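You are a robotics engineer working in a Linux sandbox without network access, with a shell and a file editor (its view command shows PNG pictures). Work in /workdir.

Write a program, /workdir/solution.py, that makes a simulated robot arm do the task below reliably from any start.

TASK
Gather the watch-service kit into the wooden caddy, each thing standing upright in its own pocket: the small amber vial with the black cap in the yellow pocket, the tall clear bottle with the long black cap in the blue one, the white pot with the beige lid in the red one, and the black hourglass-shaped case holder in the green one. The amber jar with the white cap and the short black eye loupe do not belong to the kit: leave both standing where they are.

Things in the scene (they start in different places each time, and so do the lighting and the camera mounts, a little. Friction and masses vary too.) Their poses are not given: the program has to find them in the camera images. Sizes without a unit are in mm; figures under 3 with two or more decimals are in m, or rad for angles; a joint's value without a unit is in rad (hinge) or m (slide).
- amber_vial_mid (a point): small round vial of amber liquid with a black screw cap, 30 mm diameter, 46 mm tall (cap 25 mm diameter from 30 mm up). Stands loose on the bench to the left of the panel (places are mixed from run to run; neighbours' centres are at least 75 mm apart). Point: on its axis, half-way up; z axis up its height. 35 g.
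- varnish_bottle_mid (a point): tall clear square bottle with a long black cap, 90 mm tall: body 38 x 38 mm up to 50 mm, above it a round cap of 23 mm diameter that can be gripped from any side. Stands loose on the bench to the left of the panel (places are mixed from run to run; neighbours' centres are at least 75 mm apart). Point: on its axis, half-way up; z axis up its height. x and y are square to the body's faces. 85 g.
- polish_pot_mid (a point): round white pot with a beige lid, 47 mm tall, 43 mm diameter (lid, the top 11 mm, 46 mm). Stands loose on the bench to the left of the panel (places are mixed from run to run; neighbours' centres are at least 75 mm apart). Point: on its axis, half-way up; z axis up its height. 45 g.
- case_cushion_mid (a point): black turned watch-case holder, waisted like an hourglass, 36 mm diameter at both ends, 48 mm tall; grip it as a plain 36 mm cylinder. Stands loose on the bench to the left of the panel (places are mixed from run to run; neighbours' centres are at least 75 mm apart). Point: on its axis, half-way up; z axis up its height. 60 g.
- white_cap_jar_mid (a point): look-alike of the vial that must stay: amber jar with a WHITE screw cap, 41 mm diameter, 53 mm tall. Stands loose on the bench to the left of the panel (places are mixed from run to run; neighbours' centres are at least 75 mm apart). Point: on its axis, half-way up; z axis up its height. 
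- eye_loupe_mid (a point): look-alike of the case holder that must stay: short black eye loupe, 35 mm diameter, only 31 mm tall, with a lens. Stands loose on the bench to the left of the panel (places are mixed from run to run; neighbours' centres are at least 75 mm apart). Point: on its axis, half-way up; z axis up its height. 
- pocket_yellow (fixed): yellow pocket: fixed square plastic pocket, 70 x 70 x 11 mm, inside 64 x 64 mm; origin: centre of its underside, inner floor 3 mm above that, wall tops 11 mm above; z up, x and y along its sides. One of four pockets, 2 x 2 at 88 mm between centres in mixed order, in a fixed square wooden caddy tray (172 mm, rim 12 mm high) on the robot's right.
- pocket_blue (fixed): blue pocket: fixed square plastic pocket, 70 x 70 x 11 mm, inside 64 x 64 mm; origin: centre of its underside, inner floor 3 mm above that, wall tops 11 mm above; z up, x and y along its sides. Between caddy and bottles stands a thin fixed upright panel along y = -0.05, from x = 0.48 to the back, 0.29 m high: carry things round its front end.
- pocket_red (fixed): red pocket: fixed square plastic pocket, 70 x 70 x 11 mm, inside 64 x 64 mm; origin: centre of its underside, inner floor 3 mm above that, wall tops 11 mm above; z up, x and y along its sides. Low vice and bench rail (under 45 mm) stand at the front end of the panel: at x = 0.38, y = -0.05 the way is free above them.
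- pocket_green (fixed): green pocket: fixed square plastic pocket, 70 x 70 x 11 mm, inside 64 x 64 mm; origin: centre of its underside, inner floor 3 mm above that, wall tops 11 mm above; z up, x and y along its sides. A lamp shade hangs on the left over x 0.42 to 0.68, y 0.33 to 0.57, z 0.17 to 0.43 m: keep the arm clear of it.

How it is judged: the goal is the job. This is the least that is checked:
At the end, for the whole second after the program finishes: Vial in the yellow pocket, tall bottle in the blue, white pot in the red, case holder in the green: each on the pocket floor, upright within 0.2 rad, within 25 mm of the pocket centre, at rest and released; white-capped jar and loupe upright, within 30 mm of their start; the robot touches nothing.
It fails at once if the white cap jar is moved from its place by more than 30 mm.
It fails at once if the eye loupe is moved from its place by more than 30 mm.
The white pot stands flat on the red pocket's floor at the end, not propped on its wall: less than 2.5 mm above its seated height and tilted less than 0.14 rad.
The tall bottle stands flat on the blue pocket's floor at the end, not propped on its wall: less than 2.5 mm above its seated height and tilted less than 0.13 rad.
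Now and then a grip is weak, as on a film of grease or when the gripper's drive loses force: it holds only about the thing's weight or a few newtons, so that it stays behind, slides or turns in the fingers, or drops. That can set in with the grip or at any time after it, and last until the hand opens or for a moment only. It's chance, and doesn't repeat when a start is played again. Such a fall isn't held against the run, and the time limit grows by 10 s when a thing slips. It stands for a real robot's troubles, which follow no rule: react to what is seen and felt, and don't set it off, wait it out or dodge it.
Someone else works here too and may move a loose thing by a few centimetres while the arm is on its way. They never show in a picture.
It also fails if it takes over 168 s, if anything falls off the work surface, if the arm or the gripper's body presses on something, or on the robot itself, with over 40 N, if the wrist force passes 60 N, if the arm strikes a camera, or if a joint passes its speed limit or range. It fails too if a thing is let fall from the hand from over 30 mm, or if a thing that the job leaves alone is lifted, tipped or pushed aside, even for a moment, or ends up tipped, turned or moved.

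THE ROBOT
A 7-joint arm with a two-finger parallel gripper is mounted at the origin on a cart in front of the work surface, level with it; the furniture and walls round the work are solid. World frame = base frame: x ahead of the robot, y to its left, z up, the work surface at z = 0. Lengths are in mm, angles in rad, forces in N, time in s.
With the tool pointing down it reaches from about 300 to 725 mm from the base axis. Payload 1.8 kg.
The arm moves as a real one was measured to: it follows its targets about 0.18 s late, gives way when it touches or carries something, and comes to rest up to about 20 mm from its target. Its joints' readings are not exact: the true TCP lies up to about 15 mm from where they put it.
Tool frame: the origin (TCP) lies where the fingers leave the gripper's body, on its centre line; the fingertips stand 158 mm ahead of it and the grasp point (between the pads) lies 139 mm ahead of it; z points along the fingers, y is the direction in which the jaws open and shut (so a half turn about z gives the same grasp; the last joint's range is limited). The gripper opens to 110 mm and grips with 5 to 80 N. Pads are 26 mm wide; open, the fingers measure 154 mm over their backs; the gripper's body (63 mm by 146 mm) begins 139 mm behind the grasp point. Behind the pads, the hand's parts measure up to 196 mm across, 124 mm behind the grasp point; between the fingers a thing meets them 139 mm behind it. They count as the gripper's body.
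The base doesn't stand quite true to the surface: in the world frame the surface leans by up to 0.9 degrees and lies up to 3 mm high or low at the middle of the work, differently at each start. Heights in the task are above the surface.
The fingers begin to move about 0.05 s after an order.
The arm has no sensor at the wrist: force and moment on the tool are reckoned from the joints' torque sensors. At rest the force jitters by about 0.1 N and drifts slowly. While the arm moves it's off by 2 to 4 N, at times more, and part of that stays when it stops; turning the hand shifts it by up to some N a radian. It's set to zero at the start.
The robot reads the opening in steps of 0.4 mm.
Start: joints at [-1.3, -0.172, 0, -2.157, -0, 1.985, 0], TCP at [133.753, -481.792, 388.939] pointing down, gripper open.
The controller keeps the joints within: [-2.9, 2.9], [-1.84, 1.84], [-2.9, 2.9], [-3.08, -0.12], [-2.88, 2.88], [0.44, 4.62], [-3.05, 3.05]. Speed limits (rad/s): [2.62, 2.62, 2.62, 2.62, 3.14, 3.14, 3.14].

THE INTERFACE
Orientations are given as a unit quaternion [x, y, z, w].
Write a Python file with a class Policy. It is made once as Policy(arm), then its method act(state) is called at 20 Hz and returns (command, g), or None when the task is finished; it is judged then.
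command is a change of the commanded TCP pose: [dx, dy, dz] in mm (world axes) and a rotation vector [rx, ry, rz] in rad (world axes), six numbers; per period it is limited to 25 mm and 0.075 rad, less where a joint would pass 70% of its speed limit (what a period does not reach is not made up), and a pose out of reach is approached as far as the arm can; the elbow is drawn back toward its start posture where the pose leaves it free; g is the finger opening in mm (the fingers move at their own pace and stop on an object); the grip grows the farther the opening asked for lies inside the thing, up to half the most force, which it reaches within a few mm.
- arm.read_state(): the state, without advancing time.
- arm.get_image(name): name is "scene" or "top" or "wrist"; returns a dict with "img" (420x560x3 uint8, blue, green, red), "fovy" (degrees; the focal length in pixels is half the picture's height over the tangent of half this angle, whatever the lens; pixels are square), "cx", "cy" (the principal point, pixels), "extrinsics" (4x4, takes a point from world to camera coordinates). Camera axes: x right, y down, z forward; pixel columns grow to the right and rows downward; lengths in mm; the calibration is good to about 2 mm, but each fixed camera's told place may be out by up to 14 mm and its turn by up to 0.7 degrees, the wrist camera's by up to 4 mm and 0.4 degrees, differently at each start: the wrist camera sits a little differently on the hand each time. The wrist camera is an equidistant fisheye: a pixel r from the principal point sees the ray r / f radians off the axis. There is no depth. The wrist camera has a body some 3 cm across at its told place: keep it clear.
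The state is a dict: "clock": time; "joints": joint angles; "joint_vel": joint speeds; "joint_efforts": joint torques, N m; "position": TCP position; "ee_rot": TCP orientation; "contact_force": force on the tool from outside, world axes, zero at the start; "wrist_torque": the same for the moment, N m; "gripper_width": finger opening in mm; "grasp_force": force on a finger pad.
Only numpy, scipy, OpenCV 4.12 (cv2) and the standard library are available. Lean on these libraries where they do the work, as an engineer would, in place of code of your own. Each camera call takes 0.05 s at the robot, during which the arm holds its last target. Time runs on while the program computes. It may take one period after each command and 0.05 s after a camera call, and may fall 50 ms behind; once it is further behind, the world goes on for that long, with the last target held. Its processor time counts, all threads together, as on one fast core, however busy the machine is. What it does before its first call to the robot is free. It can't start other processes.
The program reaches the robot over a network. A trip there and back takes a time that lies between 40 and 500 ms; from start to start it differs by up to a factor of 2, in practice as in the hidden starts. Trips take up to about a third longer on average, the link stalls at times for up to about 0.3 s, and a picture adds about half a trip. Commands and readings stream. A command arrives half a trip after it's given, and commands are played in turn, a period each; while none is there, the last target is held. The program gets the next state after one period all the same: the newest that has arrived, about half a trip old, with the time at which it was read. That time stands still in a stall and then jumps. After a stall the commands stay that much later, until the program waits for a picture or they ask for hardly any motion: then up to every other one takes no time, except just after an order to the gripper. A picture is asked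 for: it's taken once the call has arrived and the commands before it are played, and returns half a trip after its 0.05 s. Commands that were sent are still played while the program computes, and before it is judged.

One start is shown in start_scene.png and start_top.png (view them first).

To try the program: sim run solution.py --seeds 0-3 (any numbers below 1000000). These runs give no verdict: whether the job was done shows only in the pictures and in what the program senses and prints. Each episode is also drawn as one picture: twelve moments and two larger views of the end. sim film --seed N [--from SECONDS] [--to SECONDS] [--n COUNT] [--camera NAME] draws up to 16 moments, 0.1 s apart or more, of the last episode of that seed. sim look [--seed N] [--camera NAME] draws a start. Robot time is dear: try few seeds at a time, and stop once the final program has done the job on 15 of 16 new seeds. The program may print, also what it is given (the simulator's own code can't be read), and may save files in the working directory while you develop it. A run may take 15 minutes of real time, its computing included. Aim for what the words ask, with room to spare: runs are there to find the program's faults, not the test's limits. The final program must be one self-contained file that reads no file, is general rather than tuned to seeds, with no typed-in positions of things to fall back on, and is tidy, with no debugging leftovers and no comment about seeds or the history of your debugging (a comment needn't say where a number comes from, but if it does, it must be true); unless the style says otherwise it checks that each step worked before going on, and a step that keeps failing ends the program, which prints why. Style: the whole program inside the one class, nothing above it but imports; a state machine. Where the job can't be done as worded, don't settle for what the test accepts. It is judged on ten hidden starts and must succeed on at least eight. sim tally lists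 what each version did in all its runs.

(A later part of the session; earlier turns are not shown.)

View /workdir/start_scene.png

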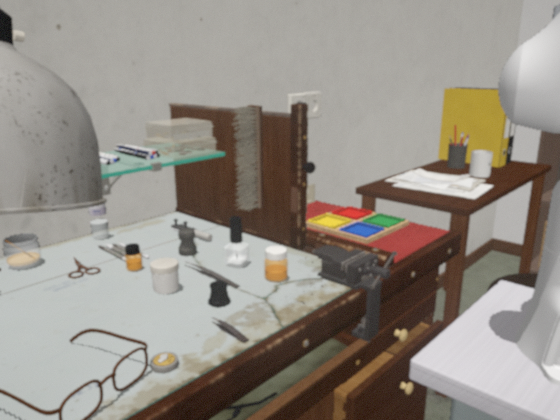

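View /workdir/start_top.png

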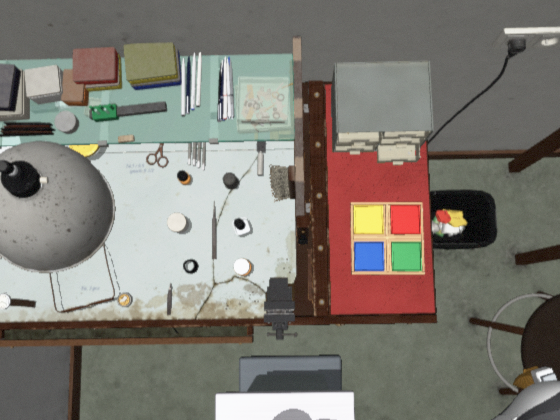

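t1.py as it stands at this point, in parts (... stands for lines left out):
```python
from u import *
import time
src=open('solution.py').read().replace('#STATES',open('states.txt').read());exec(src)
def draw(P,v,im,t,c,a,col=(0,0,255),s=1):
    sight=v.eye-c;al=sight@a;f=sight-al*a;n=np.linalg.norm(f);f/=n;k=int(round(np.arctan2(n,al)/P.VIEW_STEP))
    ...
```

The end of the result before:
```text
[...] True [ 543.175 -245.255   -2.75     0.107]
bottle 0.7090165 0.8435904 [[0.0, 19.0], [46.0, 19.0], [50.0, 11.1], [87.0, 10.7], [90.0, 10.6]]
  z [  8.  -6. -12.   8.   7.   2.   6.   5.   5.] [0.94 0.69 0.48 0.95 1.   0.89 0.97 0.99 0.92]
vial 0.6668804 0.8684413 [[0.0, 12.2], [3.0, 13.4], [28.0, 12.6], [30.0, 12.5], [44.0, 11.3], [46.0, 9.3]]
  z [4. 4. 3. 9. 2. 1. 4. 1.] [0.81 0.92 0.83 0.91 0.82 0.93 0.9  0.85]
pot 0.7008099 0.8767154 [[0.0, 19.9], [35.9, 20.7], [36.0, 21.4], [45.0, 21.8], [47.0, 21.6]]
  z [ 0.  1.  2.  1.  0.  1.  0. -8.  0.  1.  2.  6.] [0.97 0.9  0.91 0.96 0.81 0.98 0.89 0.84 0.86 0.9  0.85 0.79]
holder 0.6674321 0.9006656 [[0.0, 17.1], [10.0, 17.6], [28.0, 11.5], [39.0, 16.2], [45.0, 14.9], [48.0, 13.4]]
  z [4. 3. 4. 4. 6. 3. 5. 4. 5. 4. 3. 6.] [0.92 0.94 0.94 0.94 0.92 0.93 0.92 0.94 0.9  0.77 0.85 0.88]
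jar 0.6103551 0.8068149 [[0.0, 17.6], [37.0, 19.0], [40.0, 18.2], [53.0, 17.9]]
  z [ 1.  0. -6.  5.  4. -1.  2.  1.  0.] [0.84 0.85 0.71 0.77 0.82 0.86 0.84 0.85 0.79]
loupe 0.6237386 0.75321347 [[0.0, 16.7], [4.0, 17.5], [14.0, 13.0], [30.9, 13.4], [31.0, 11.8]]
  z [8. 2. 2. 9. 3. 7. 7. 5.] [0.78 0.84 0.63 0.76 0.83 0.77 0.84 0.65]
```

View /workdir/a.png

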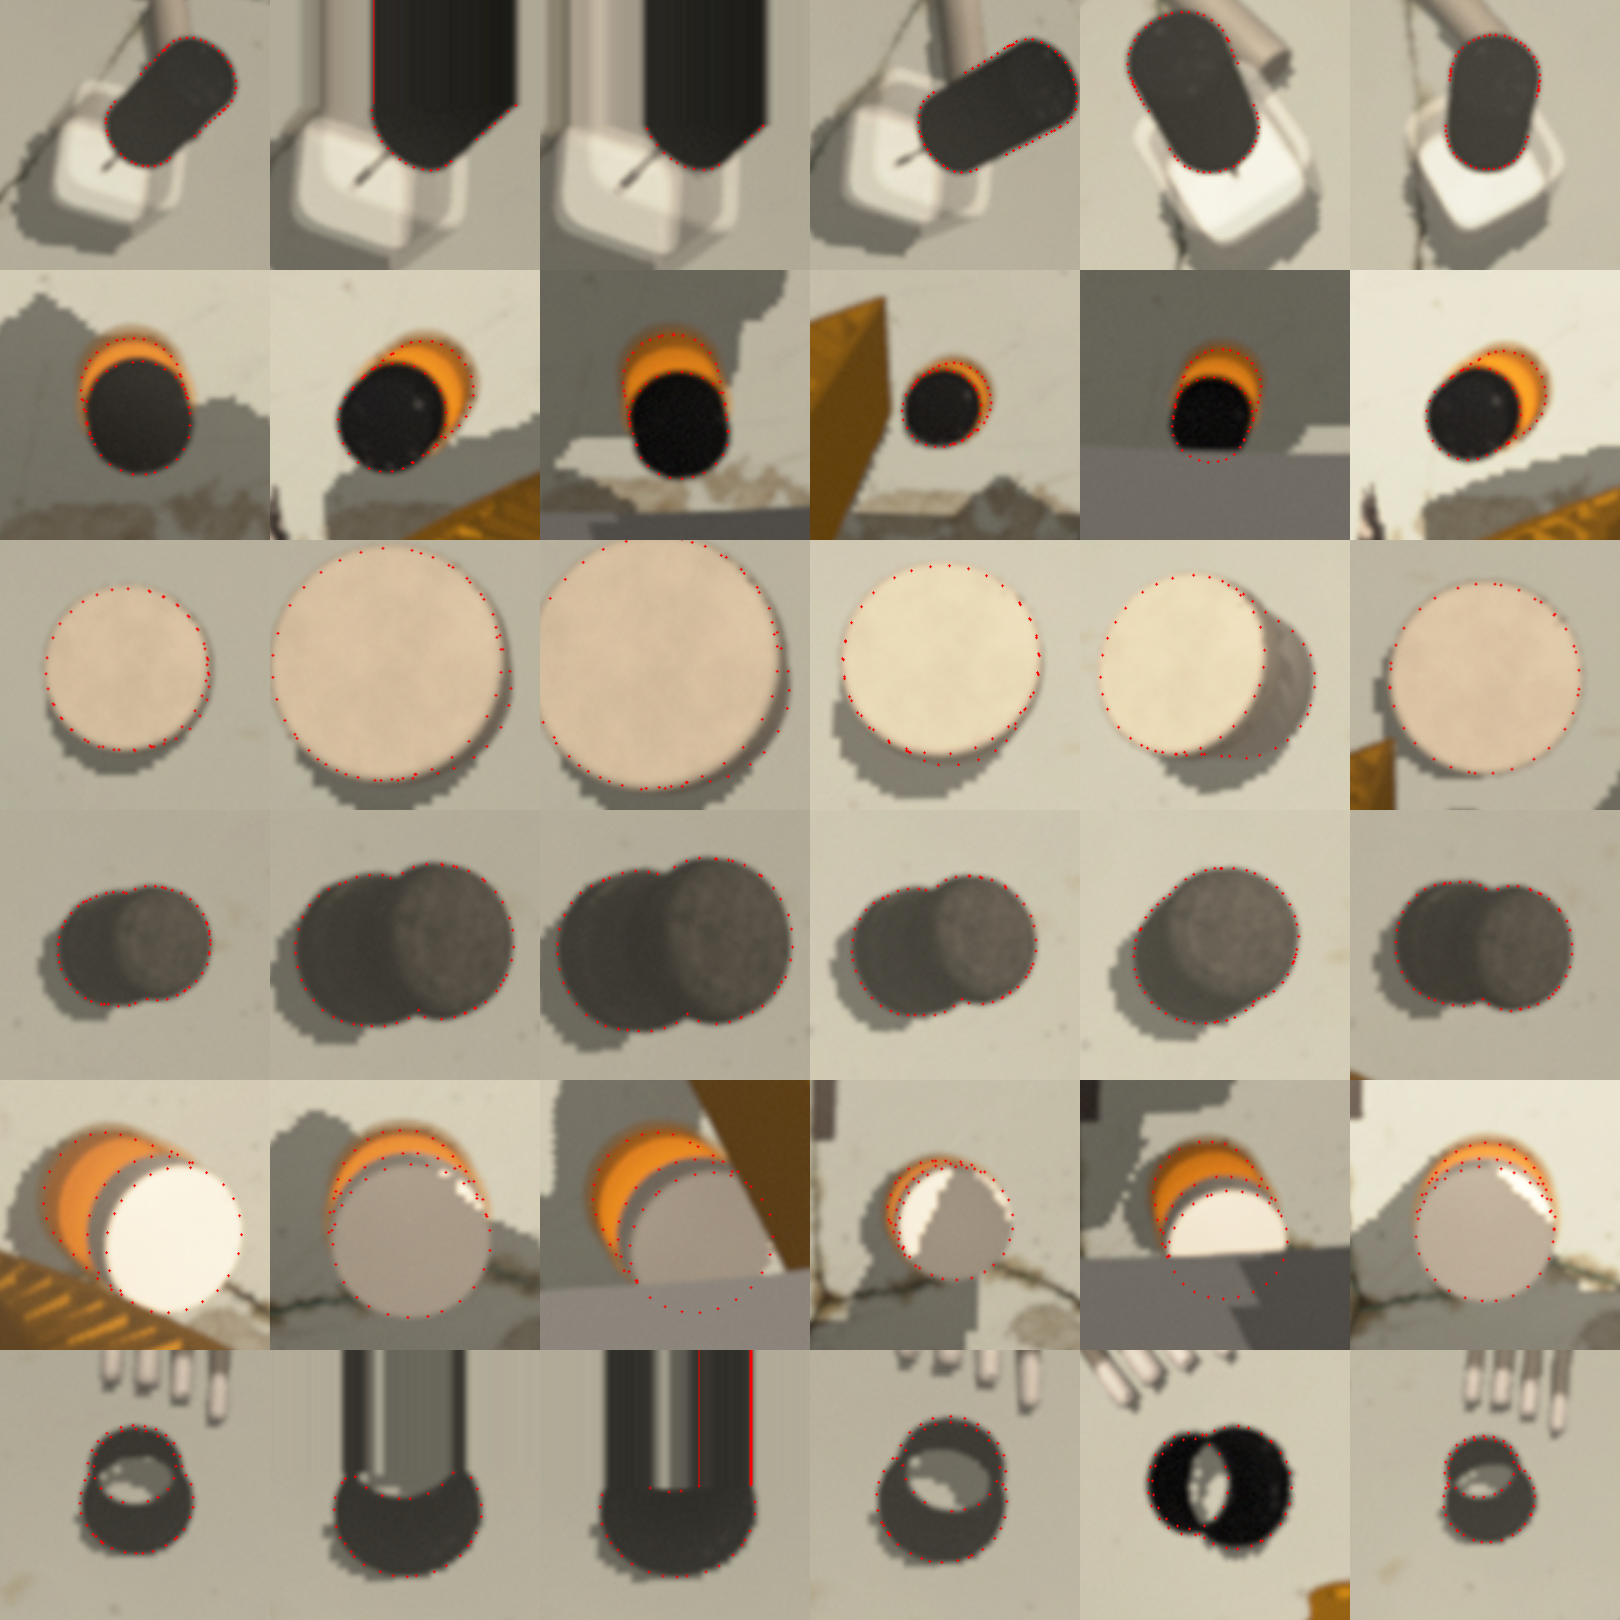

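```bash
cd /workdir; python3 - <<'E'
from ed import *
between("    # profile: (height","    SHADES =",'''    # profile: (height, radius) knots as the camera sees them; seams: heights of rims
    # that show inside the outline; shades: (lower shade, height of the change, upper
    # shade); radius: the room it takes; grip: its width between the pads; tips: how
    # far above its foot the fingertips end in a grasp.
    KINDS = {
        "bottle": dict(profile=[(0, 19), (46, 19), (50, 11.1), (90, 10.7)],
                       seams=[50], shades=("pale", 50, "dark"),
                       radius=25, pocket="blue", grip=23, tips=58),
        "vial": dict(profile=[(0, 12.4), (3, 13.4), (28, 12.8), (30, 12.5), (44, 11.3), (46, 9.5)],
                     seams=[30], shades=("amber", 30, "dark"),
                     radius=15, pocket="yellow", grip=30, tips=13),
        "pot": dict(profile=[(0, 20), (35.9, 20.7), (36, 21.5), (45, 21.7), (47, 21.5)],
                    seams=[47], shades=("pale", 36, "pale"),
                    radius=23, pocket="red", grip=46, tips=15),
        "holder": dict(profile=[(0, 17.1), (10, 17.6), (28, 11.5), (39, 16.2), (45, 15), (48, 13.4)],
                       seams=[], shades=("dark", 24, "dark"),
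                       radius=18, pocket="green", grip=36, tips=14),
        "jar": dict(profile=[(0, 17.6), (37, 19), (40, 18.2), (53, 17.9)],
                    seams=[40, 53], shades=("amber", 40, "pale"), radius=21, pocket=None),
        "loupe": dict(profile=[(0, 16.7), (4, 17.5), (14, 13), (30.9, 13.4), (31, 11.8)],
                      seams=[31], shades=("dark", 31, "any"), radius=18, pocket=None),
    }
''')
rep('''        thing.radius = max(r for _, r in thing.profile) * (1.35 if thing.square else 1)
''','')
rep("SAG = np.array([0.0, 0.0, 7.0])","SAG = np.array([1.0, 0.0, 8.0])\n    UP = np.array([0.0, 0.0, 1.0])\n    PERIOD = 0.05\n    SHUT = 8.0          # opening asked for in a grip\n    JAW_PLAY = 26.0     # opening beyond a thing's width")
rep("axis=np.array([0.0, 0.0, 1.0])","axis=self.UP")
rep("POCKET_FLOOR = 3.0","POCKET_FLOOR = 7.0      # above the caddy's fitted height")
st=open('states.txt').read();geo=st[st.index("    @staticmethod\n    def axes"):]
rep("#STATES\n",'''
    def state_calibrate(self):
        """Takes the fixed cameras' pictures while the arm is out of their way."""
        hand = np.eye(4)
        hand[:3, :3] = Rotation.from_quat(self.sensed["ee_rot"]).as_matrix()
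        hand[:3, 3] = self.sensed_hand()
        shot = self.arm.get_image("wrist")
        self.mount = shot["extrinsics"] @ hand
        self.fit_mount(self.make_view(shot, True))
        for _ in range(3):
            self.fixed_views = [self.make_view(self.arm.get_image(name), False)
                                for name in ("top", "scene")]
            if self.find_pockets(self.fixed_views[0]):
                return "survey_caddy"
            yield from self.wait(0.5)
        return self.give_up("the top camera does not show the caddy's pockets")

    def state_survey_caddy(self):
        for rise in (0, 40, -40):
            yield from self.travel(self.viewpoint(self.caddy[:3], 150 + rise))
            view = yield from self.look()
            self.fit_mount(view)
            if self.fit_caddy(view, 50):
                self.floor = self.caddy[2] / 2 + 2
                return "survey_bench"
        return self.give_up("the wrist camera does not show the caddy")

    def state_survey_bench(self):
        for shift in ((0, 0, 0), (-25, 20, 10), (20, -20, 30)):
            yield from self.travel(self.shifted(self.BENCH_VIEW, shift))
            view = yield from self.look()
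            self.fit_mount(view)
            if self.identify(view):
                return "choose"
        return self.give_up("could not tell the six things on the bench apart")

    def state_choose(self):
        """The nearest thing first: it clears the way for those behind it."""
        waiting = [t for t in self.things if t.pocket and not t.placed]
        if not waiting:
            return "inspect"
        self.thing = min(waiting, key=lambda t: t.centre[0] + 0.3 * t.centre[1])
        return "approach"

    def state_approach(self):
        """Closes in by stages, looking again each time, since things may have been moved."""
        thing = self.thing
        thing.tries += 1
        if thing.tries > self.MAX_TRIES:
            return self.give_up(f"the {thing.name} is not in its pocket after {self.MAX_TRIES} tries")
        self.opening = thing.grip + self.JAW_PLAY
        for _ in range(4):
            turn = self.choose_grasp(thing)
            before = np.array([t.centre for t in self.things])
            above = self.top_of(thing) + 40 - self.grasp_pose(thing, *turn)[2]
            for back, go in ((above + 45, self.travel), (above, self.move)):
                if not (yield from go(self.backed_off(self.grasp_pose(thing, *turn), back))):
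                    return "withdraw"
                view = yield from self.look()
                if thing not in self.update_things(view):
                    return "search"
                if np.abs([t.centre for t in self.things] - before).max() > 18:
                    break
            else:
                self.grasp = self.grasp_pose(thing, *turn)
                return "descend"
        return "withdraw"

    def state_descend(self):
        """Goes down round the thing and centres it between the pads."""
        for _ in range(4):
            if not (yield from self.move(self.grasp, 80)):
                break
            view = yield from self.look()
            if not self.track(view, self.thing, 14):
                break
            self.grasp = self.grasp_pose(self.thing, *self.grasp[3:])
            if np.all(abs((self.grasp[:3] - view.hand) @ view.hand_axes) < (4.5, 3.5, 4.5)):
                offset = (self.thing.centre - view.hand) @ view.hand_axes * (1, 0, 1)
                axis = self.thing.axis @ view.hand_axes
                self.held = SimpleNamespace(offset=offset, level=np.arctan2(axis[0], -axis[2]),
                                            twist=self.twist_in_hand(self.thing, self.grasp[3]))
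                return "grip"
        return "withdraw"

    def state_grip(self):
        """Shuts the jaws, lifts a little and checks that the thing came along."""
        yield from self.set_jaws(self.SHUT)
        if abs(self.sensed["gripper_width"] - self.thing.grip) > 6 or not self.grip_firm():
            print(f"poor grip on the {self.thing.name}: letting go")
            return "withdraw"
        yield from self.move(self.shifted(self.pose, (0, 0, 18)))
        view = yield from self.look()
        if self.grip_firm() and self.fit_held(view) < 6:
            return "carry"
        print(f"the {self.thing.name} slips as it is lifted: setting it back")
        return "set_back"

    def state_set_back(self):
        yield from self.touch_down(self.grasp[2] - 1)
        return "withdraw"

    def state_withdraw(self):
        """Opens the hand and backs away for another try."""
        yield from self.let_go()
        return "approach"

    def state_carry(self):
        arrived = yield from self.travel(self.place_pose(self.choose_place(), 35))
        if self.hand_empty():
            return "dropped"
        return "align" if arrived else self.give_up("the arm met something on the way to the caddy")

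    def state_align(self):
        """Centres the thing over its pocket, just above the walls."""
        for attempt in range(6):
            view = yield from self.look()
            if self.hand_empty():
                return "dropped"
            self.fit_caddy(view, 16)
            self.fit_held(view)
            target = self.place_pose(self.pose[3], 14)
            error = target - self.pose
            if np.hypot(*error[:2]) < 2 + 0.6 * attempt and abs(error[2]) < 8 and abs(error[4]) < 0.1:
                return "lower"
            if abs(error[4]) > 0.2:
                yield from self.travel(self.place_pose(self.choose_place(), 35))
            else:
                yield from self.move(target)
        return "lower"

    def state_lower(self):
        landed = yield from self.touch_down(self.place_pose(self.pose[3], -20)[2])
        if not landed and not self.hand_empty() and self.grip_firm():
            return self.give_up(f"felt no floor under the {self.thing.name}")
        return "release"

    def state_release(self):
        thing = self.thing
        thing.centre, thing.axis = self.pocket_centre(thing) + self.UP * thing.height / 2, self.UP
        thing.twist = 0.0
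        yield from self.let_go()
        view = yield from self.look()
        self.fit_caddy(view, 16)
        if thing not in self.update_things(view):
            return "search"
        thing.placed = self.seated(thing)
        return "choose" if thing.placed else "approach"

    def state_dropped(self):
        print(f"the {self.thing.name} slipped out of the hand")
        self.thing.centre, self.thing.twist, self.held = self.last_held_at, 0.0, None
        return "search"

    def state_search(self):
        """Looks for a lost thing, standing or lying: where it last was, then all round."""
        thing = self.thing
        spots = [thing.centre] + sorted(self.SEARCH_SPOTS, key=lambda s: abs(s[1] - thing.centre[1]))
        for spot in spots:
            yield from self.travel(self.viewpoint(spot, 150))
            yield from self.set_jaws(90)
            view = yield from self.look()
            if self.find_lost(view, thing, spot):
                thing.placed = self.seated(thing)
                return "choose" if thing.placed else "approach"
        return self.give_up(f"cannot find the {thing.name}")

    def state_inspect(self):
        """Last look at the whole caddy."""
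        kit = [t for t in self.things if t.pocket]
        seen = []
        for height in (140, 180):
            yield from self.travel(self.viewpoint(self.caddy[:3], height))
            view = yield from self.look()
            self.fit_caddy(view, 16)
            seen += self.update_things(view)
            if all(t in seen for t in kit):
                break
        for thing in kit:
            thing.placed = thing in seen and self.seated(thing)
        if not all(t.placed for t in kit):
            return "choose"
        print("done: all four things stand in their pockets")
        return "end"

    @staticmethod
    def give_up(reason):
        print("giving up:", reason)
        return "end"

    # ------------------------------------------------------------------ moving and feeling

    def command(self):
        """The change that takes the commanded TCP to the present hand pose plus trim."""
        axes = self.axes(self.pose)
        tcp = self.pose[:3] + self.trim - self.GRASP_DEPTH * axes[:, 2]
        change = np.r_[tcp - self.sent[0], Rotation.from_matrix(axes @ self.sent[1].T).as_rotvec()]
        self.sent = (tcp, axes)
        return change

    def wait(self, seconds):
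        for _ in range(round(seconds / self.PERIOD)):
            yield self.command()

    def look(self):
        """Wrist picture at rest; what the arm fell short of its target goes into the trim."""
        yield from self.wait(0.35)
        shot = self.arm.get_image("wrist")
        self.sensed = self.arm.read_state()
        view = self.make_view(shot, True)
        self.trim = self.trim + self.pose[:3] - view.hand
        self.pose = np.r_[view.hand, self.pose[3:]]
        return view

    def sensed_hand(self):
        ahead = Rotation.from_quat(self.sensed["ee_rot"]).apply((0, 0, self.GRASP_DEPTH))
        return self.sensed["position"] + ahead

    def hand_empty(self):
        return self.sensed["gripper_width"] < self.SHUT + 7

    def grip_firm(self):
        return not self.hand_empty() and self.sensed["grasp_force"] > 15

    def set_jaws(self, opening):
        """Runs the jaws gently to an opening and waits until they are there or pressing."""
        self.opening = self.sensed["gripper_width"]
        shutting = opening < self.opening
        for _ in range(round(2 / self.PERIOD)):
            self.opening += np.clip(opening - self.opening, -4, 5)
            yield self.command()
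            there = abs(self.sensed["gripper_width"] - opening) < (3 if shutting else 14)
            if abs(self.opening - opening) < 0.1 and (there or shutting and self.grip_firm()):
                return

    def let_go(self):
        self.held = None
        yield from self.set_jaws(self.thing.grip + self.JAW_PLAY)
        yield from self.move(self.backed_off(self.pose, 70), 140)

    def touch_down(self, lowest):
        """Creeps down until the load is taken, then eases off; tells whether it was."""
        free = self.sensed["contact_force"][2]
        landed = False
        for _ in range(round((self.pose[2] - lowest) / 0.8) + 18):
            self.pose[2] = max(self.pose[2] - 0.8, lowest)
            yield self.command()
            landed = self.sensed["contact_force"][2] - free > 4.5
            if landed:
                self.pose[2] = max(self.pose[2], self.sensed_hand()[2] - 1)
                break
        yield from self.wait(0.25)
        return landed

    def follow(self, path, speed, trim):
        """Runs along a path of poses; stops and returns False on a bump or a lost thing."""
        strides = np.diff(path, axis=0) * self.POSE_SCALE
        lengths = np.linalg.norm(strides, axis=1) + 1e-6
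        bends = np.linalg.norm(np.diff(strides / lengths[:, None], axis=0), axis=1) / lengths[1:]
        limit = np.r_[0, np.minimum(speed ** 2, self.ACCELERATION / (bends + 1e-9)), 0]
        along = np.r_[0, np.cumsum(lengths)]
        pace = np.sqrt((limit + 2 * self.ACCELERATION * abs(along - along[:, None])).min(1))
        times = np.r_[0, np.cumsum(2 * lengths / (pace[1:] + pace[:-1]))]
        ticks = np.linspace(0, times[-1], int(times[-1] / self.PERIOD) + 2)[1:]
        first_trim, force = self.trim, self.sensed["contact_force"]
        for tick in ticks:
            self.pose = np.array([np.interp(tick, times, column) for column in path.T])
            self.trim = first_trim + (trim - first_trim) * tick / times[-1]
            yield self.command()
            if self.held and self.hand_empty():
                return False
            if self.held:
                self.last_held_at = self.sensed_hand()
            if np.linalg.norm(self.sensed["contact_force"] - force) > 10 + min(along[-1] / 25, 12):
                print("unexpected contact: backing off")
                hit = np.linalg.norm(path[:, :3] - self.sensed_hand(), axis=1).argmin()
                back = path[np.searchsorted(along, along[hit] - 10)]
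                for self.pose in np.linspace(self.pose, back, 10):
                    yield self.command()
                yield from self.wait(1.0)
                return False
        return True

    def move(self, goal, speed=110):
        return (yield from self.follow(np.linspace(self.pose, goal, 30), speed, self.trim))

    def travel(self, goal):
        return (yield from self.follow(self.plan_path(goal), 240 if self.held else 320, self.SAG))

    # ------------------------------------------------------------------ planning

'''+geo+'''
    @staticmethod
    def shifted(pose, shift):
        return np.asarray(pose, float) + (*shift, 0, 0)

    @staticmethod
    def backed_off(poses, rise):
        """The poses raised by `rise` along the line of approach."""
        run = rise * np.tan(np.clip(poses[..., 4], -0.5, 0.5))
        yaw = poses[..., 3]
        return poses + np.stack([-run * np.cos(yaw), -run * np.sin(yaw), rise + 0 * run,
                                 0 * run, 0 * run], -1)

    def top_of(self, thing):
        return thing.centre[2] + (thing.height / 2 if self.standing(thing) else thing.radius)

    @staticmethod
    def standing(thing):
        return thing.axis[2] > 0.7

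    def others(self):
        return [t for t in self.things if t is not self.thing and t.centre is not None]

    def hand_balls(self, opening):
        """Balls (x, y, z, radius) in the hand frame that cover hand, camera, wrist and load."""
        finger = self.finger_points(opening, 14)
        finger = finger[(finger[:, 1] > opening / 2) | (finger[:, 2] > 0)]
        body = list(itertools.product((-32, 32), (-73, -36, 0, 36, 73), (-139, -180, -223)))
        balls = [np.pad(np.vstack([finger, finger * (1, -1, 1), body]), ((0, 0), (0, 1))),
                 (71, -15, -203, 24), (0, 0, -265, 48), (42, 42, -260, 28), (0, 0, -330, 60)]
        if self.held:
            axis = np.array([np.sin(self.held.level), 0, -np.cos(self.held.level)])
            foot = self.held.offset - axis * (self.thing.height / 2 - 0.7 * self.thing.radius)
            balls.append((*foot, self.thing.radius))
        return np.vstack(balls)

    def crowding(self, poses, opening):
        """Penalty on hand poses for nearness to furniture and things, and for awkward reach."""
        def short(gap, wanted, scale):
            return (np.maximum(wanted - gap, 0) / scale) ** 2

        balls = self.hand_balls(opening)
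        axes = self.axes(poses)
        points = np.float32(poses[..., None, :3] + balls[:, :3] @ np.swapaxes(axes, -1, -2))
        low = balls[:, 2] > -60
        room = self.room(points) - balls[:, 3] + 14 * low
        cost = short(room.min(-1), 38, 8)
        cost += short((points[..., 2] - balls[:, 3])[..., ~low].min(-1), 40, 8)
        for thing in self.others():
            x, y = points[..., 0] - float(thing.centre[0]), points[..., 1] - float(thing.centre[1])
            gaps = np.maximum(np.sqrt(x * x + y * y) - thing.radius,
                              points[..., 2] - float(self.top_of(thing))) - balls[:, 3]
            cost += short(gaps.min(-1), 26, 7 if thing.pocket else 5)
        flange = poses[..., :3] - 330 * axes[..., 2] - (0, 0, 333)
        outward = flange * (1, 1, 0)
        outward -= axes[..., 2] * (outward * axes[..., 2]).sum(-1, keepdims=True)
        wrist = flange - 88 * outward / np.linalg.norm(outward, axis=-1, keepdims=True)
        stretch = np.linalg.norm(wrist, axis=-1)
        return (cost + short(np.hypot(wrist[..., 0], wrist[..., 1]), 250, 12)
                + short(-stretch, -660, 10))

    def viewpoint(self, spot, height):
        """A roomy pose from which the spot shows ahead of the fingers."""
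        yaw, lean, ahead = np.array(list(itertools.product(
            np.linspace(-1.2, 1.2, 13), (0, 0.15, 0.3, 0.45), (40, 70, 100)))).T
        back = ahead + height * np.tan(lean - 0.26)
        poses = np.c_[spot[0] - back * np.cos(yaw), spot[1] - back * np.sin(yaw),
                      np.full_like(yaw, height), yaw, lean]
        cost = self.crowding(poses, 110) + 0.3 * yaw ** 2 + lean ** 2 + ((ahead - 70) / 40) ** 2
        return poses[cost.argmin()]

    def grasp_pose(self, thing, yaw, lean):
        """Hand pose that takes the thing with the fingertips well above its foot."""
        def tip_drop(angle):
            return 19 * np.cos(angle) + 13 * abs(np.sin(angle))

        if not self.standing(thing):
            yaw += (np.arctan2(thing.axis[1], thing.axis[0]) - yaw + np.pi / 2) % np.pi - np.pi / 2
        station = thing.tips + tip_drop(self.level_for(thing, yaw, lean)) - thing.height / 2
        point = thing.centre + station * thing.axis
        if not self.standing(thing):
            point[2] += max(5 + tip_drop(lean) - self.lying_height(thing), 0)
        return np.array([*point, yaw, lean])

    def level_for(self, thing, yaw, lean):
        """The lean at which the thing is upright, once taken with this yaw and lean."""
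        axis = thing.axis @ self.axes(np.array([0, 0, 0, yaw, lean]))
        return np.arctan2(axis[0], -axis[2])

    def twist_in_hand(self, thing, yaw):
        return np.angle(thing.twist) / 4 - yaw if self.standing(thing) else 0.0

    def approach_cost(self, poses):
        opening = self.thing.grip + self.JAW_PLAY
        stages = np.array([self.backed_off(poses, rise) for rise in (0, 35, 70)])
        cost = self.crowding(stages, opening)
        return cost.max(0) + cost.mean(0) + 0.2 * poses[..., 3] ** 2

    def choose_grasp(self, thing):
        """Yaw and lean that leave the most room both here and at the pocket."""
        if self.standing(thing):
            turns = list(itertools.product(self.YAWS, np.linspace(0, 0.6, 7)))
        else:
            along = np.arctan2(thing.axis[1], thing.axis[0]) + np.pi * np.arange(-1, 2)
            turns = [turn for turn in itertools.product(along[abs(along) < 2.1],
                                                        np.linspace(-1.1, 1.1, 23))
                     if abs(self.level_for(thing, *turn)) < 1.1]
        poses = np.array([self.grasp_pose(thing, *turn) for turn in turns])
        levels, which = np.unique(np.round([self.level_for(thing, *turn) for turn in turns], 2),
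                                  return_inverse=True)
        spot = self.pocket_centre(thing) + self.UP * (thing.tips + 21)
        places = np.array([[(*spot, yaw, level) for yaw in self.YAWS] for level in levels])
        cost = self.approach_cost(poses) + self.approach_cost(places).min(1)[which]
        return turns[(cost + 6 * poses[:, 4] ** 2).argmin()]

    def place_pose(self, yaw, rise):
        """Hand pose that holds the thing upright, `rise` above the floor of its pocket."""
        pose = np.array([*self.pocket_centre(self.thing), yaw, self.held.level])
        pose[:3] += self.UP * (self.thing.height / 2 + rise) - self.axes(pose) @ self.held.offset
        return pose

    def choose_place(self):
        """Yaw at the pocket: roomy, and with a square body square to the walls."""
        cost = self.approach_cost(np.array([self.place_pose(yaw, 0) for yaw in self.YAWS]))
        if self.thing.square:
            cost += 2 * np.sin(2 * (self.YAWS + self.held.twist - self.caddy[3])) ** 2
        return self.YAWS[cost.argmin()]

    def path_cost(self, paths):
        """Length plus crowding; a load should also stay low and not pass over other things."""
        lengths = np.linalg.norm(np.diff(paths, axis=1) * self.POSE_SCALE, axis=2)
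        poses = (paths[:, 1:] + paths[:, :-1]) / 2
        cost = 1 + 4 * self.crowding(poses, self.thing.grip if self.held else self.opening)
        height = poses[..., 2] - self.floor - 22
        if self.held:
            height = height - self.thing.tips
            cost += height / 60 + (np.maximum(385 - poses[..., 0], 0) / 20) ** 2
            for thing in self.others():
                apart = np.linalg.norm(poses[..., :2] - thing.centre[:2], axis=2)
                cost += (3 if thing.pocket else 10) * np.clip((75 - apart) / 35, 0, 1)
            cost += (np.maximum(25 - height, 0) / 5) ** 2
        else:
            cost += (np.maximum(115 - height, 0) / 25) ** 2
        return (cost * (lengths + lengths ** 2 / 100)).sum(1)

    def plan_path(self, goal):
        """Smooth path that ends going down, found by the cross-entropy method on a spline."""
        start = self.pose
        last = self.shifted(goal, (0, 0, 25)) if self.held else self.backed_off(goal, 20)
        via = np.linspace(start, last, 7)[1:-1]
        if (start[1] + 50) * (goal[1] + 50) < 0:
            side = np.sign(start[1] + 50)
            via[:, :2] = [start[:2], (400, -50 + 130 * side), (380, -50), (400, -50 - 130 * side),
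                          last[:2]]
        via[:, 2] = np.maximum(via[:, 2], 100 + self.thing.tips if self.held else 140)

        def curves(vias, count):
            knots = np.r_[[0] * 3, np.linspace(0, 1, 6), [1] * 3]
            basis = BSpline.design_matrix(np.linspace(0, 1, count), knots, 3).toarray()
            return basis[:, 1:6] @ vias + basis[:, [0, 6, 7]] @ [start, last, goal]

        spread = np.tile((25, 25, 18, 0.25, 0 if self.held else 0.08), (5, 1))
        best = via[None]
        for _ in range(12):
            trials = np.vstack([best, via + spread * self.rng.standard_normal((50, 5, 5))])
            best = trials[self.path_cost(curves(trials, 36)).argsort()[:8]]
            via, spread = best.mean(0), 0.6 * spread + 0.4 * best.std(0)
        trials = np.array([via, best[0]])
        return curves(trials[self.path_cost(curves(trials, 60)).argmin()], 120)

''')
rep("    MAX_TRIES = 5\n",'''    SEARCH_SPOTS = ((450, 150), (590, 170), (400, -50), (420, -240), (570, -240))
    YAWS = np.linspace(-1.65, 1.65, 23)
    POSE_SCALE = np.array([1, 1, 1, 260, 420])      # mm that a unit of each counts for
    ACCELERATION = 550.0
    MAX_TRIES = 6
''')
rep("    CADDY_VIEW = (450, -240, 190, 0, 0.1)\n","")
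rep("        self.state = \"calibrate\"","        self.last_held_at = None\n        self.state = \"calibrate\"")
rep("        self.mount_shift = np.zeros(3)\n","        self.mount_shift = np.zeros(3)\n        self.mount_fits = []\n")
rep("            self.mount_shift = self.mount_shift + shift\n","            self.mount_fits.append(self.mount_shift + shift)\n            self.mount_shift = np.median(self.mount_fits, axis=0)\n")
open('solution.py','a').write('''
    @staticmethod
    def lying_height(thing):
        return thing.profile[0][1] if thing.square else thing.radius

    def surface_at(self, spot):
        """Height of what a thing at this spot would rest on."""
        if spot[1] > -50:
            return self.floor
        in_caddy = np.abs(np.subtract(spot[:2], self.caddy[:2])).max() < 90
        return self.caddy[2] + (self.POCKET_FLOOR if in_caddy else 2)

    def scan(self, view, thing, middle, reach, step, axis):
        """Best-matching centre on a level grid round `middle`, away from the other things."""
        centres = self.grid([(-reach, reach + 1)] * 2, step, 0).reshape(-1, 3) + middle
        match = self.thing_match(view, thing, centres, axis, view.coarse)
        for other in self.things:
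            if other is not thing:
                match[np.linalg.norm(centres[:, :2] - other.centre[:2], axis=1) < 28] = 0
        return centres[match.argmax()], match.max()

    def fit_lying(self, view, thing, centre, heading):
        """Centre, axis and match of a thing on its side, trying both ways round."""
        def axes(poses):
            return np.stack([np.cos(poses[..., 3]) * np.cos(poses[..., 4]),
                             np.sin(poses[..., 3]) * np.cos(poses[..., 4]), np.sin(poses[..., 4])], -1)

        strides = np.diag([1.5, 1.5, 0, 0.08, 0.08])
        strides[2, :3] = 4 * (view.eye - centre) / (view.eye[2] - centre[2])
        fits = []
        for turn in (0, np.pi):
            pose = np.r_[centre, heading + turn, 0]
            for field, free, rounds in ((view.coarse, [0, 1, 3], 1), (view.fine, [0, 1, 2, 3], 3)):
                pose, quality = self.climb(
                    lambda p: self.thing_match(view, thing, p[:, :3], axes(p), field),
                    pose, strides[free], rounds)
            fits.append((pose[:3], axes(pose), quality))
        return max(fits, key=lambda fit: fit[2])

    def track(self, view, thing, reach, least=0.45):
        """Updates a thing's place from a picture; tells whether it was seen within `reach`."""
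        centre, axis = self.scan(view, thing, thing.centre, reach, 2.5, thing.axis)[0], thing.axis
        if self.standing(thing):
            centre, quality = self.fit_thing(view, thing, centre, axis, True)
        else:
            centre, axis, quality = self.fit_lying(view, thing, centre, np.arctan2(axis[1], axis[0]))
        rise = centre[2] - thing.centre[2]
        self.note("track", thing.name, centre, quality, rise)
        if quality < least or abs(rise) > 25:
            return False
        trust = 0.45 if quality > 0.65 and thing is self.thing else 0
        thing.centre = self.slide(view, centre, thing.centre[2] + trust * np.clip(rise, -10, 10))
        thing.axis = axis
        if thing.square and self.standing(thing):
            self.fit_twist(view, thing)
        return True

    def update_things(self, view):
        """Tracks the things on the hand's side of the panel and returns those seen."""
        near = [t for t in self.things if (t.centre[1] > -50) == (view.hand[1] > -50) or t is self.thing]
        seen = [t for t in near if self.track(view, t, 14, 0.6)]
        return seen + [t for t in near if t not in seen
                       and self.track(view, t, 70, 0.45 if t is self.thing else 0.65)]

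    def find_lost(self, view, thing, spot):
        """Searches widely round the spot for the thing, standing or lying."""
        ground = np.array([spot[0], spot[1], self.surface_at(spot)])
        centre, _ = self.scan(view, thing, ground + self.UP * thing.height / 2, 160, 3, self.UP)
        centre, quality = self.fit_thing(view, thing, centre, self.UP, True)
        fits = [(centre, self.UP, quality)]
        middle = ground + self.UP * self.lying_height(thing)
        lying = [(*self.scan(view, thing, middle, 160, 4, np.array([np.cos(a), np.sin(a), 0])), a)
                 for a in np.linspace(-np.pi, np.pi, 24, endpoint=False)]
        for centre, _, heading in sorted(lying, key=lambda found: -found[1])[:4]:
            fits.append(self.fit_lying(view, thing, centre, heading))
        self.note("lost", fits)
        centre, axis, quality = max(fits, key=lambda fit: fit[2])
        if quality > 0.55:
            thing.centre, thing.axis = centre, axis
        return quality > 0.55

    def fit_held(self, view):
        """Checks whether the thing has slid or turned in the fingers; returns by how many mm."""
        def score(field):
            def match(seats):
                flat = np.zeros(len(seats))
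                centres = view.hand + np.c_[seats[:, 0], flat, seats[:, 1]] @ view.hand_axes.T
                axes = np.c_[np.sin(seats[:, 2]), flat, -np.cos(seats[:, 2])] @ view.hand_axes.T
                return self.thing_match(view, self.thing, centres + seats[:, 3:] * view.hand_axes[:, 1],
                                        axes, field) - 0.004 * moved(seats)
            return match

        def moved(seats):
            return np.linalg.norm((seats - known) * (1, 1, 40, 2), axis=-1)

        known = np.array([self.held.offset[0], self.held.offset[2], self.held.level, 0])
        seats = known + list(itertools.product(np.arange(-24, 25, 2), np.arange(-8, 33, 4),
                                               np.linspace(-0.9, 0.9, 13), [0]))
        starts = (known, seats[score(view.coarse)(seats).argmax()])
        seat, quality = max((self.climb(score(view.fine), start, np.diag([1, 2.5, 0.05, 0.5]), 2)
                             for start in starts), key=lambda fit: fit[1])
        self.note("held", known, seat, quality)
        if quality < 0.4:
            return 0.0
        self.held.offset = np.array([seat[0], 0, seat[1]])
        if abs(seat[2] - known[2]) > 0.12:
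            self.held.level = seat[2]
        return moved(seat)

    def seated(self, thing):
        """Whether the thing stands in its pocket, clear of the walls."""
        offset = Rotation.from_euler("z", -self.caddy[3]).apply(thing.centre - self.pocket_centre(thing))
        self.note("seated", thing.name, offset)
        return self.standing(thing) and np.abs(offset[:2]).max() < min(32 - thing.radius, 14)

    def note(self, *a):
        pass
''')
rep("thing = SimpleNamespace(name=name, centre=None","thing = SimpleNamespace(name=name, centre=None")
E
cat > devtail.py <<'E'

import pickle, os, time
Base=Policy
class Policy(Base):
    def __init__(s,arm):
        np.set_printoptions(precision=2,suppress=True,linewidth=200)
        s.rec=[];s.log=[];s.txt=[];s.prev=None;s.seq=[]
        s.tag='/workdir/d/r_%d_%d'%(time.time(),os.getpid())
        for n in dir(Base):
            if n.startswith('state_'):
                def w(f=getattr(s,n),n=n):
                    if s.sensed: s.note('==',n,s.thing and s.thing.name,s.sensed['gripper_width'],s.sensed['grasp_force']); s.seq.append(n[6:10] if n!='state_choose' else '|%.0f'%s.sensed['clock'])
                    return f()
                setattr(s,n,w)
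        Base.__init__(s,arm);print(s.tag)
    def note(s,*a):
        open(s.tag+'.txt','a').write('%.2f '%s.sensed['clock']+' '.join('%.2f'%x if isinstance(x,(float,np.floating)) else str(x) for x in a)+'\n')
    def make_view(s,shot,wrist):
        v=Base.make_view(s,shot,wrist)
        pickle.dump(dict(shot=shot,wrist=wrist,st=s.sensed,state=s.state,mount=s.mount,ms=s.mount_shift,caddy=s.caddy,pockets=s.pockets,floor=s.floor,held=s.held,thing=s.thing and s.thing.name,things=[(t.centre,t.axis) for t in s.things],log=s.log),open(s.tag+'.pkl','ab'));s.log=[];s.rec.append(0)
        if wrist: s.note('pic',len(s.rec)-1,'pose',s.pose,'err',v.hand-s.pose[:3],'F',s.sensed['contact_force'],'q',s.sensed['joints'])
        return v
    def fit_caddy(s,v,r):
        ok=Base.fit_caddy(s,v,r);s.note('caddy',ok,s.caddy);return ok
    def identify(s,v):
        ok=Base.identify(s,v);s.note('ident',ok,s.floor,s.mount_fits,[(t.name,t.centre) for t in s.things],'\n',getattr(s,'scores',0));return ok
    def touch_down(s,l):
        r=yield from Base.touch_down(s,l)
        s.note('touch',r,s.thing.name,s.sensed_hand()-s.place_pose(s.pose[3],0)[:3],s.sensed['contact_force']);return r
    def plan_path(s,g):
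        t=time.process_time();p=Base.plan_path(s,g);b=s.hand_balls(s.thing.grip if s.held else s.opening)
        pts=p[:,None,:3]+b[:,:3]@np.swapaxes(s.axes(p),-1,-2)
        s.note('path',g,'room',(s.room(pts)-b[:,3]).min(),'crowd',s.crowding(p,s.thing.grip if s.held else s.opening).max(),'zmax',p[:,2].max(),'cpu',time.process_time()-t);return p
    def act(s,st):
        r=Base.act(s,st)
        s.log.append((st['clock'],s.state,s.pose.copy(),s.sensed_hand(),st['contact_force'],st['gripper_width'],st['grasp_force'],s.opening))
        if r is None:
            print(' '.join(s.seq));pickle.dump(dict(log=s.log),open(s.tag+'.pkl','ab'))
        return r
E
python3 - <<'E'
from ed import *
between("    def act(self, state):","    # ------------------------------------------------------------------ states",'''    def act(self, state):
        self.sensed = state
        command = next(self.steps, None)
        return None if command is None else (command, float(self.opening))

    def run_states(self):
        while self.state != "end":
            outcome = getattr(self, "state_" + self.state)()
            self.state = outcome if isinstance(outcome, str) else (yield from outcome)

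''')
rep("self.steps = self.state_calibrate()","self.steps = self.run_states()")
rep('''each state_* method is a generator that yields one command
    per period and returns the name of the next state. Units''','''each state_* method yields one command per period for as long
    as it lasts and returns the name of the next state. Units''')
E
cat > t3.py <<'E'
from u import *
import time
exec(open('solution.py').read())
P=Policy(None)
pos=dict(bottle=(653,77),vial=(440,216),pot=(552,240),holder=(550,78),jar=(440,114),loupe=(655,212))
P.caddy=np.array([543,-246,-3,.1]);P.pockets={'yellow': np.array([-44., -44.,   0.]), 'green': np.array([44., 44.,  0.]), 'blue': np.array([ 44., -44.,   0.]), 'red': np.array([-44.,  44.,   0.])}
im=np.full((900,1500,3),255,'u1');px=lambda p:(int((350-p[1])*2),int((750-p[0])*2))
for lo,hi in P.FURNITURE.values(): cv2.rectangle(im,px(lo),px(hi),(0,0,0))
for swap in (0,1):
  if swap: pos['pot'],pos['bottle']=pos['bottle'],pos['pot']
  for t in P.things: t.centre=np.array([*pos[t.name],t.height/2]);cv2.circle(im,px(t.centre),t.radius*2,(0,0,0))
  for t in P.things[:4]:
    P.thing=t;P.held=None;t0=time.time();turn=P.choose_grasp(t);g=P.grasp_pose(t,*turn)
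    def room(p,o):
        b=P.hand_balls(o);pts=p[:,None,:3]+b[:,:3]@np.swapaxes(P.axes(p),-1,-2);r=P.room(pts)-b[:,3];return r[:,b[:,2]<-60].min().round(),r.min().round()
    print(t.name,g,room(g[None],t.grip+26),round(time.time()-t0,2))
    P.held=SimpleNamespace(offset=(t.centre-g[:3])@P.axes(g),level=g[4],twist=0);P.pose=P.shifted(g,(0,0,15))
    t0=time.time();p=P.plan_path(P.place_pose(P.choose_place(),35));print('   carry',p[-1],room(p,t.grip),P.crowding(p,t.grip).max().round(1),p[::12,2].round(),round(time.time()-t0,2))
    cv2.polylines(im,[np.array([px(a) for a in p])],False,(0,150*swap,255))
    P.held=None;P.pose=P.backed_off(p[-1],35);P.opening=t.grip+26;p=P.plan_path(P.backed_off(g,100));print('   back',room(p,P.opening),P.crowding(p,P.opening).max().round(1),p[::12,2].round())
    cv2.polylines(im,[np.array([px(a) for a in p])],False,(255,150*swap,0))
cv2.imwrite('a.png',im)
E
OMP_NUM_THREADS=1 python3 t3.py
```

View /workdir/a.png

```text
bottle [653.     77.     81.022  -0.6     0.6  ] (np.float64(36.0), np.float64(30.0)) 0.01
   carry [ 591.173 -285.388  120.022    0.15     0.6  ] (np.float64(34.0), np.float64(19.0)) 0.5 [ 96. 171. 178. 183. 189. 187. 181. 174. 164. 147.] 0.09
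   back (np.float64(54.0), np.float64(27.0)) 0.0 [155. 154. 159. 162. 167. 178. 185. 183. 183. 191.]
vial [440.    216.     33.203   0.      0.1  ] (np.float64(40.0), np.float64(40.0)) 0.01
   carry [ 503.612 -294.173   72.203    0.       0.1  ] (np.float64(37.0), np.float64(25.0)) 0.0 [ 48.  99. 104. 108. 113. 112. 106.  99.  95.  92.] 0.09
   back (np.float64(38.0), np.float64(34.0)) 0.0 [107. 138. 146. 149. 151. 152. 151. 147. 147. 147.]
pot [552.    240.     36.204   0.75    0.2  ] (np.float64(36.0), np.float64(36.0)) 0.01
   carry [ 494.827 -206.612   75.204    0.       0.2  ] (np.float64(32.0), np.float64(28.0)) 0.5 [ 51. 120. 129. 122. 116. 116. 109.  90.  79.  87.] 0.1
   back (np.float64(38.0), np.float64(33.0)) 0.0 [110. 141. 149. 149. 149. 156. 162. 159. 154. 152.]
holder [550.     78.     35.204  -0.75    0.2  ] (np.float64(36.0), np.float64(36.0)) 0.01
   carry [ 582.388 -197.827   74.204    0.       0.2  ] (np.float64(36.0), np.float64(36.0)) 0.1 [ 50.  96. 115. 131. 138. 127. 104.  80.  72.  84.] 0.09
   back (np.float64(41.0), np.float64(26.0)) 0.0 [109. 144. 153. 154. 152. 147. 142. 140. 142. 148.]
bottle [552.    240.     79.204   0.75    0.2  ] (np.float64(36.0), np.float64(36.0)) 0.01
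   carry [ 591.173 -285.388  118.204    0.15     0.2  ] (np.float64(32.0), np.float64(25.0)) 0.5 [ 94. 167. 182. 181. 174. 163. 147. 131. 126. 132.] 0.09
   back (np.float64(41.0), np.float64(26.0)) 0.0 [153. 160. 164. 170. 178. 183. 184. 181. 182. 190.]
vial [440.    216.     33.203   0.      0.1  ] (np.float64(40.0), np.float64(40.0)) 0.01
   carry [ 503.612 -294.173   72.203    0.       0.1  ] (np.float64(37.0), np.float64(24.0)) 0.0 [ 48.  90.  89. 100. 115. 118. 113. 105.  99.  93.] 0.09
   back (np.float64(38.0), np.float64(38.0)) 0.0 [107. 137. 139. 142. 146. 146. 142. 139. 141. 146.]
pot [653.     77.     38.022  -0.75    0.6  ] (np.float64(36.0), np.float64(24.0)) 0.01
   carry [ 494.827 -206.612   77.022    0.       0.6  ] (np.float64(22.0), np.float64(20.0)) 5.2 [ 53. 118. 130. 132. 134. 138. 142. 143. 133. 109.] 0.09
   back (np.float64(28.0), np.float64(24.0)) 1.6 [112. 147. 158. 152. 143. 143. 149. 156. 160. 156.]
holder [550.     78.     35.204  -0.75    0.2  ] (np.float64(36.0), np.float64(36.0)) 0.01
   carry [ 582.388 -197.827   74.204    0.       0.2  ] (np.float64(36.0), np.float64(27.0)) 0.1 [ 50. 100. 121. 128. 124. 113.  97.  82.  79.  87.] 0.09
   back (np.float64(44.0), np.float64(35.0)) 0.0 [109. 142. 151. 156. 156. 151. 145. 145. 148. 150.]
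```

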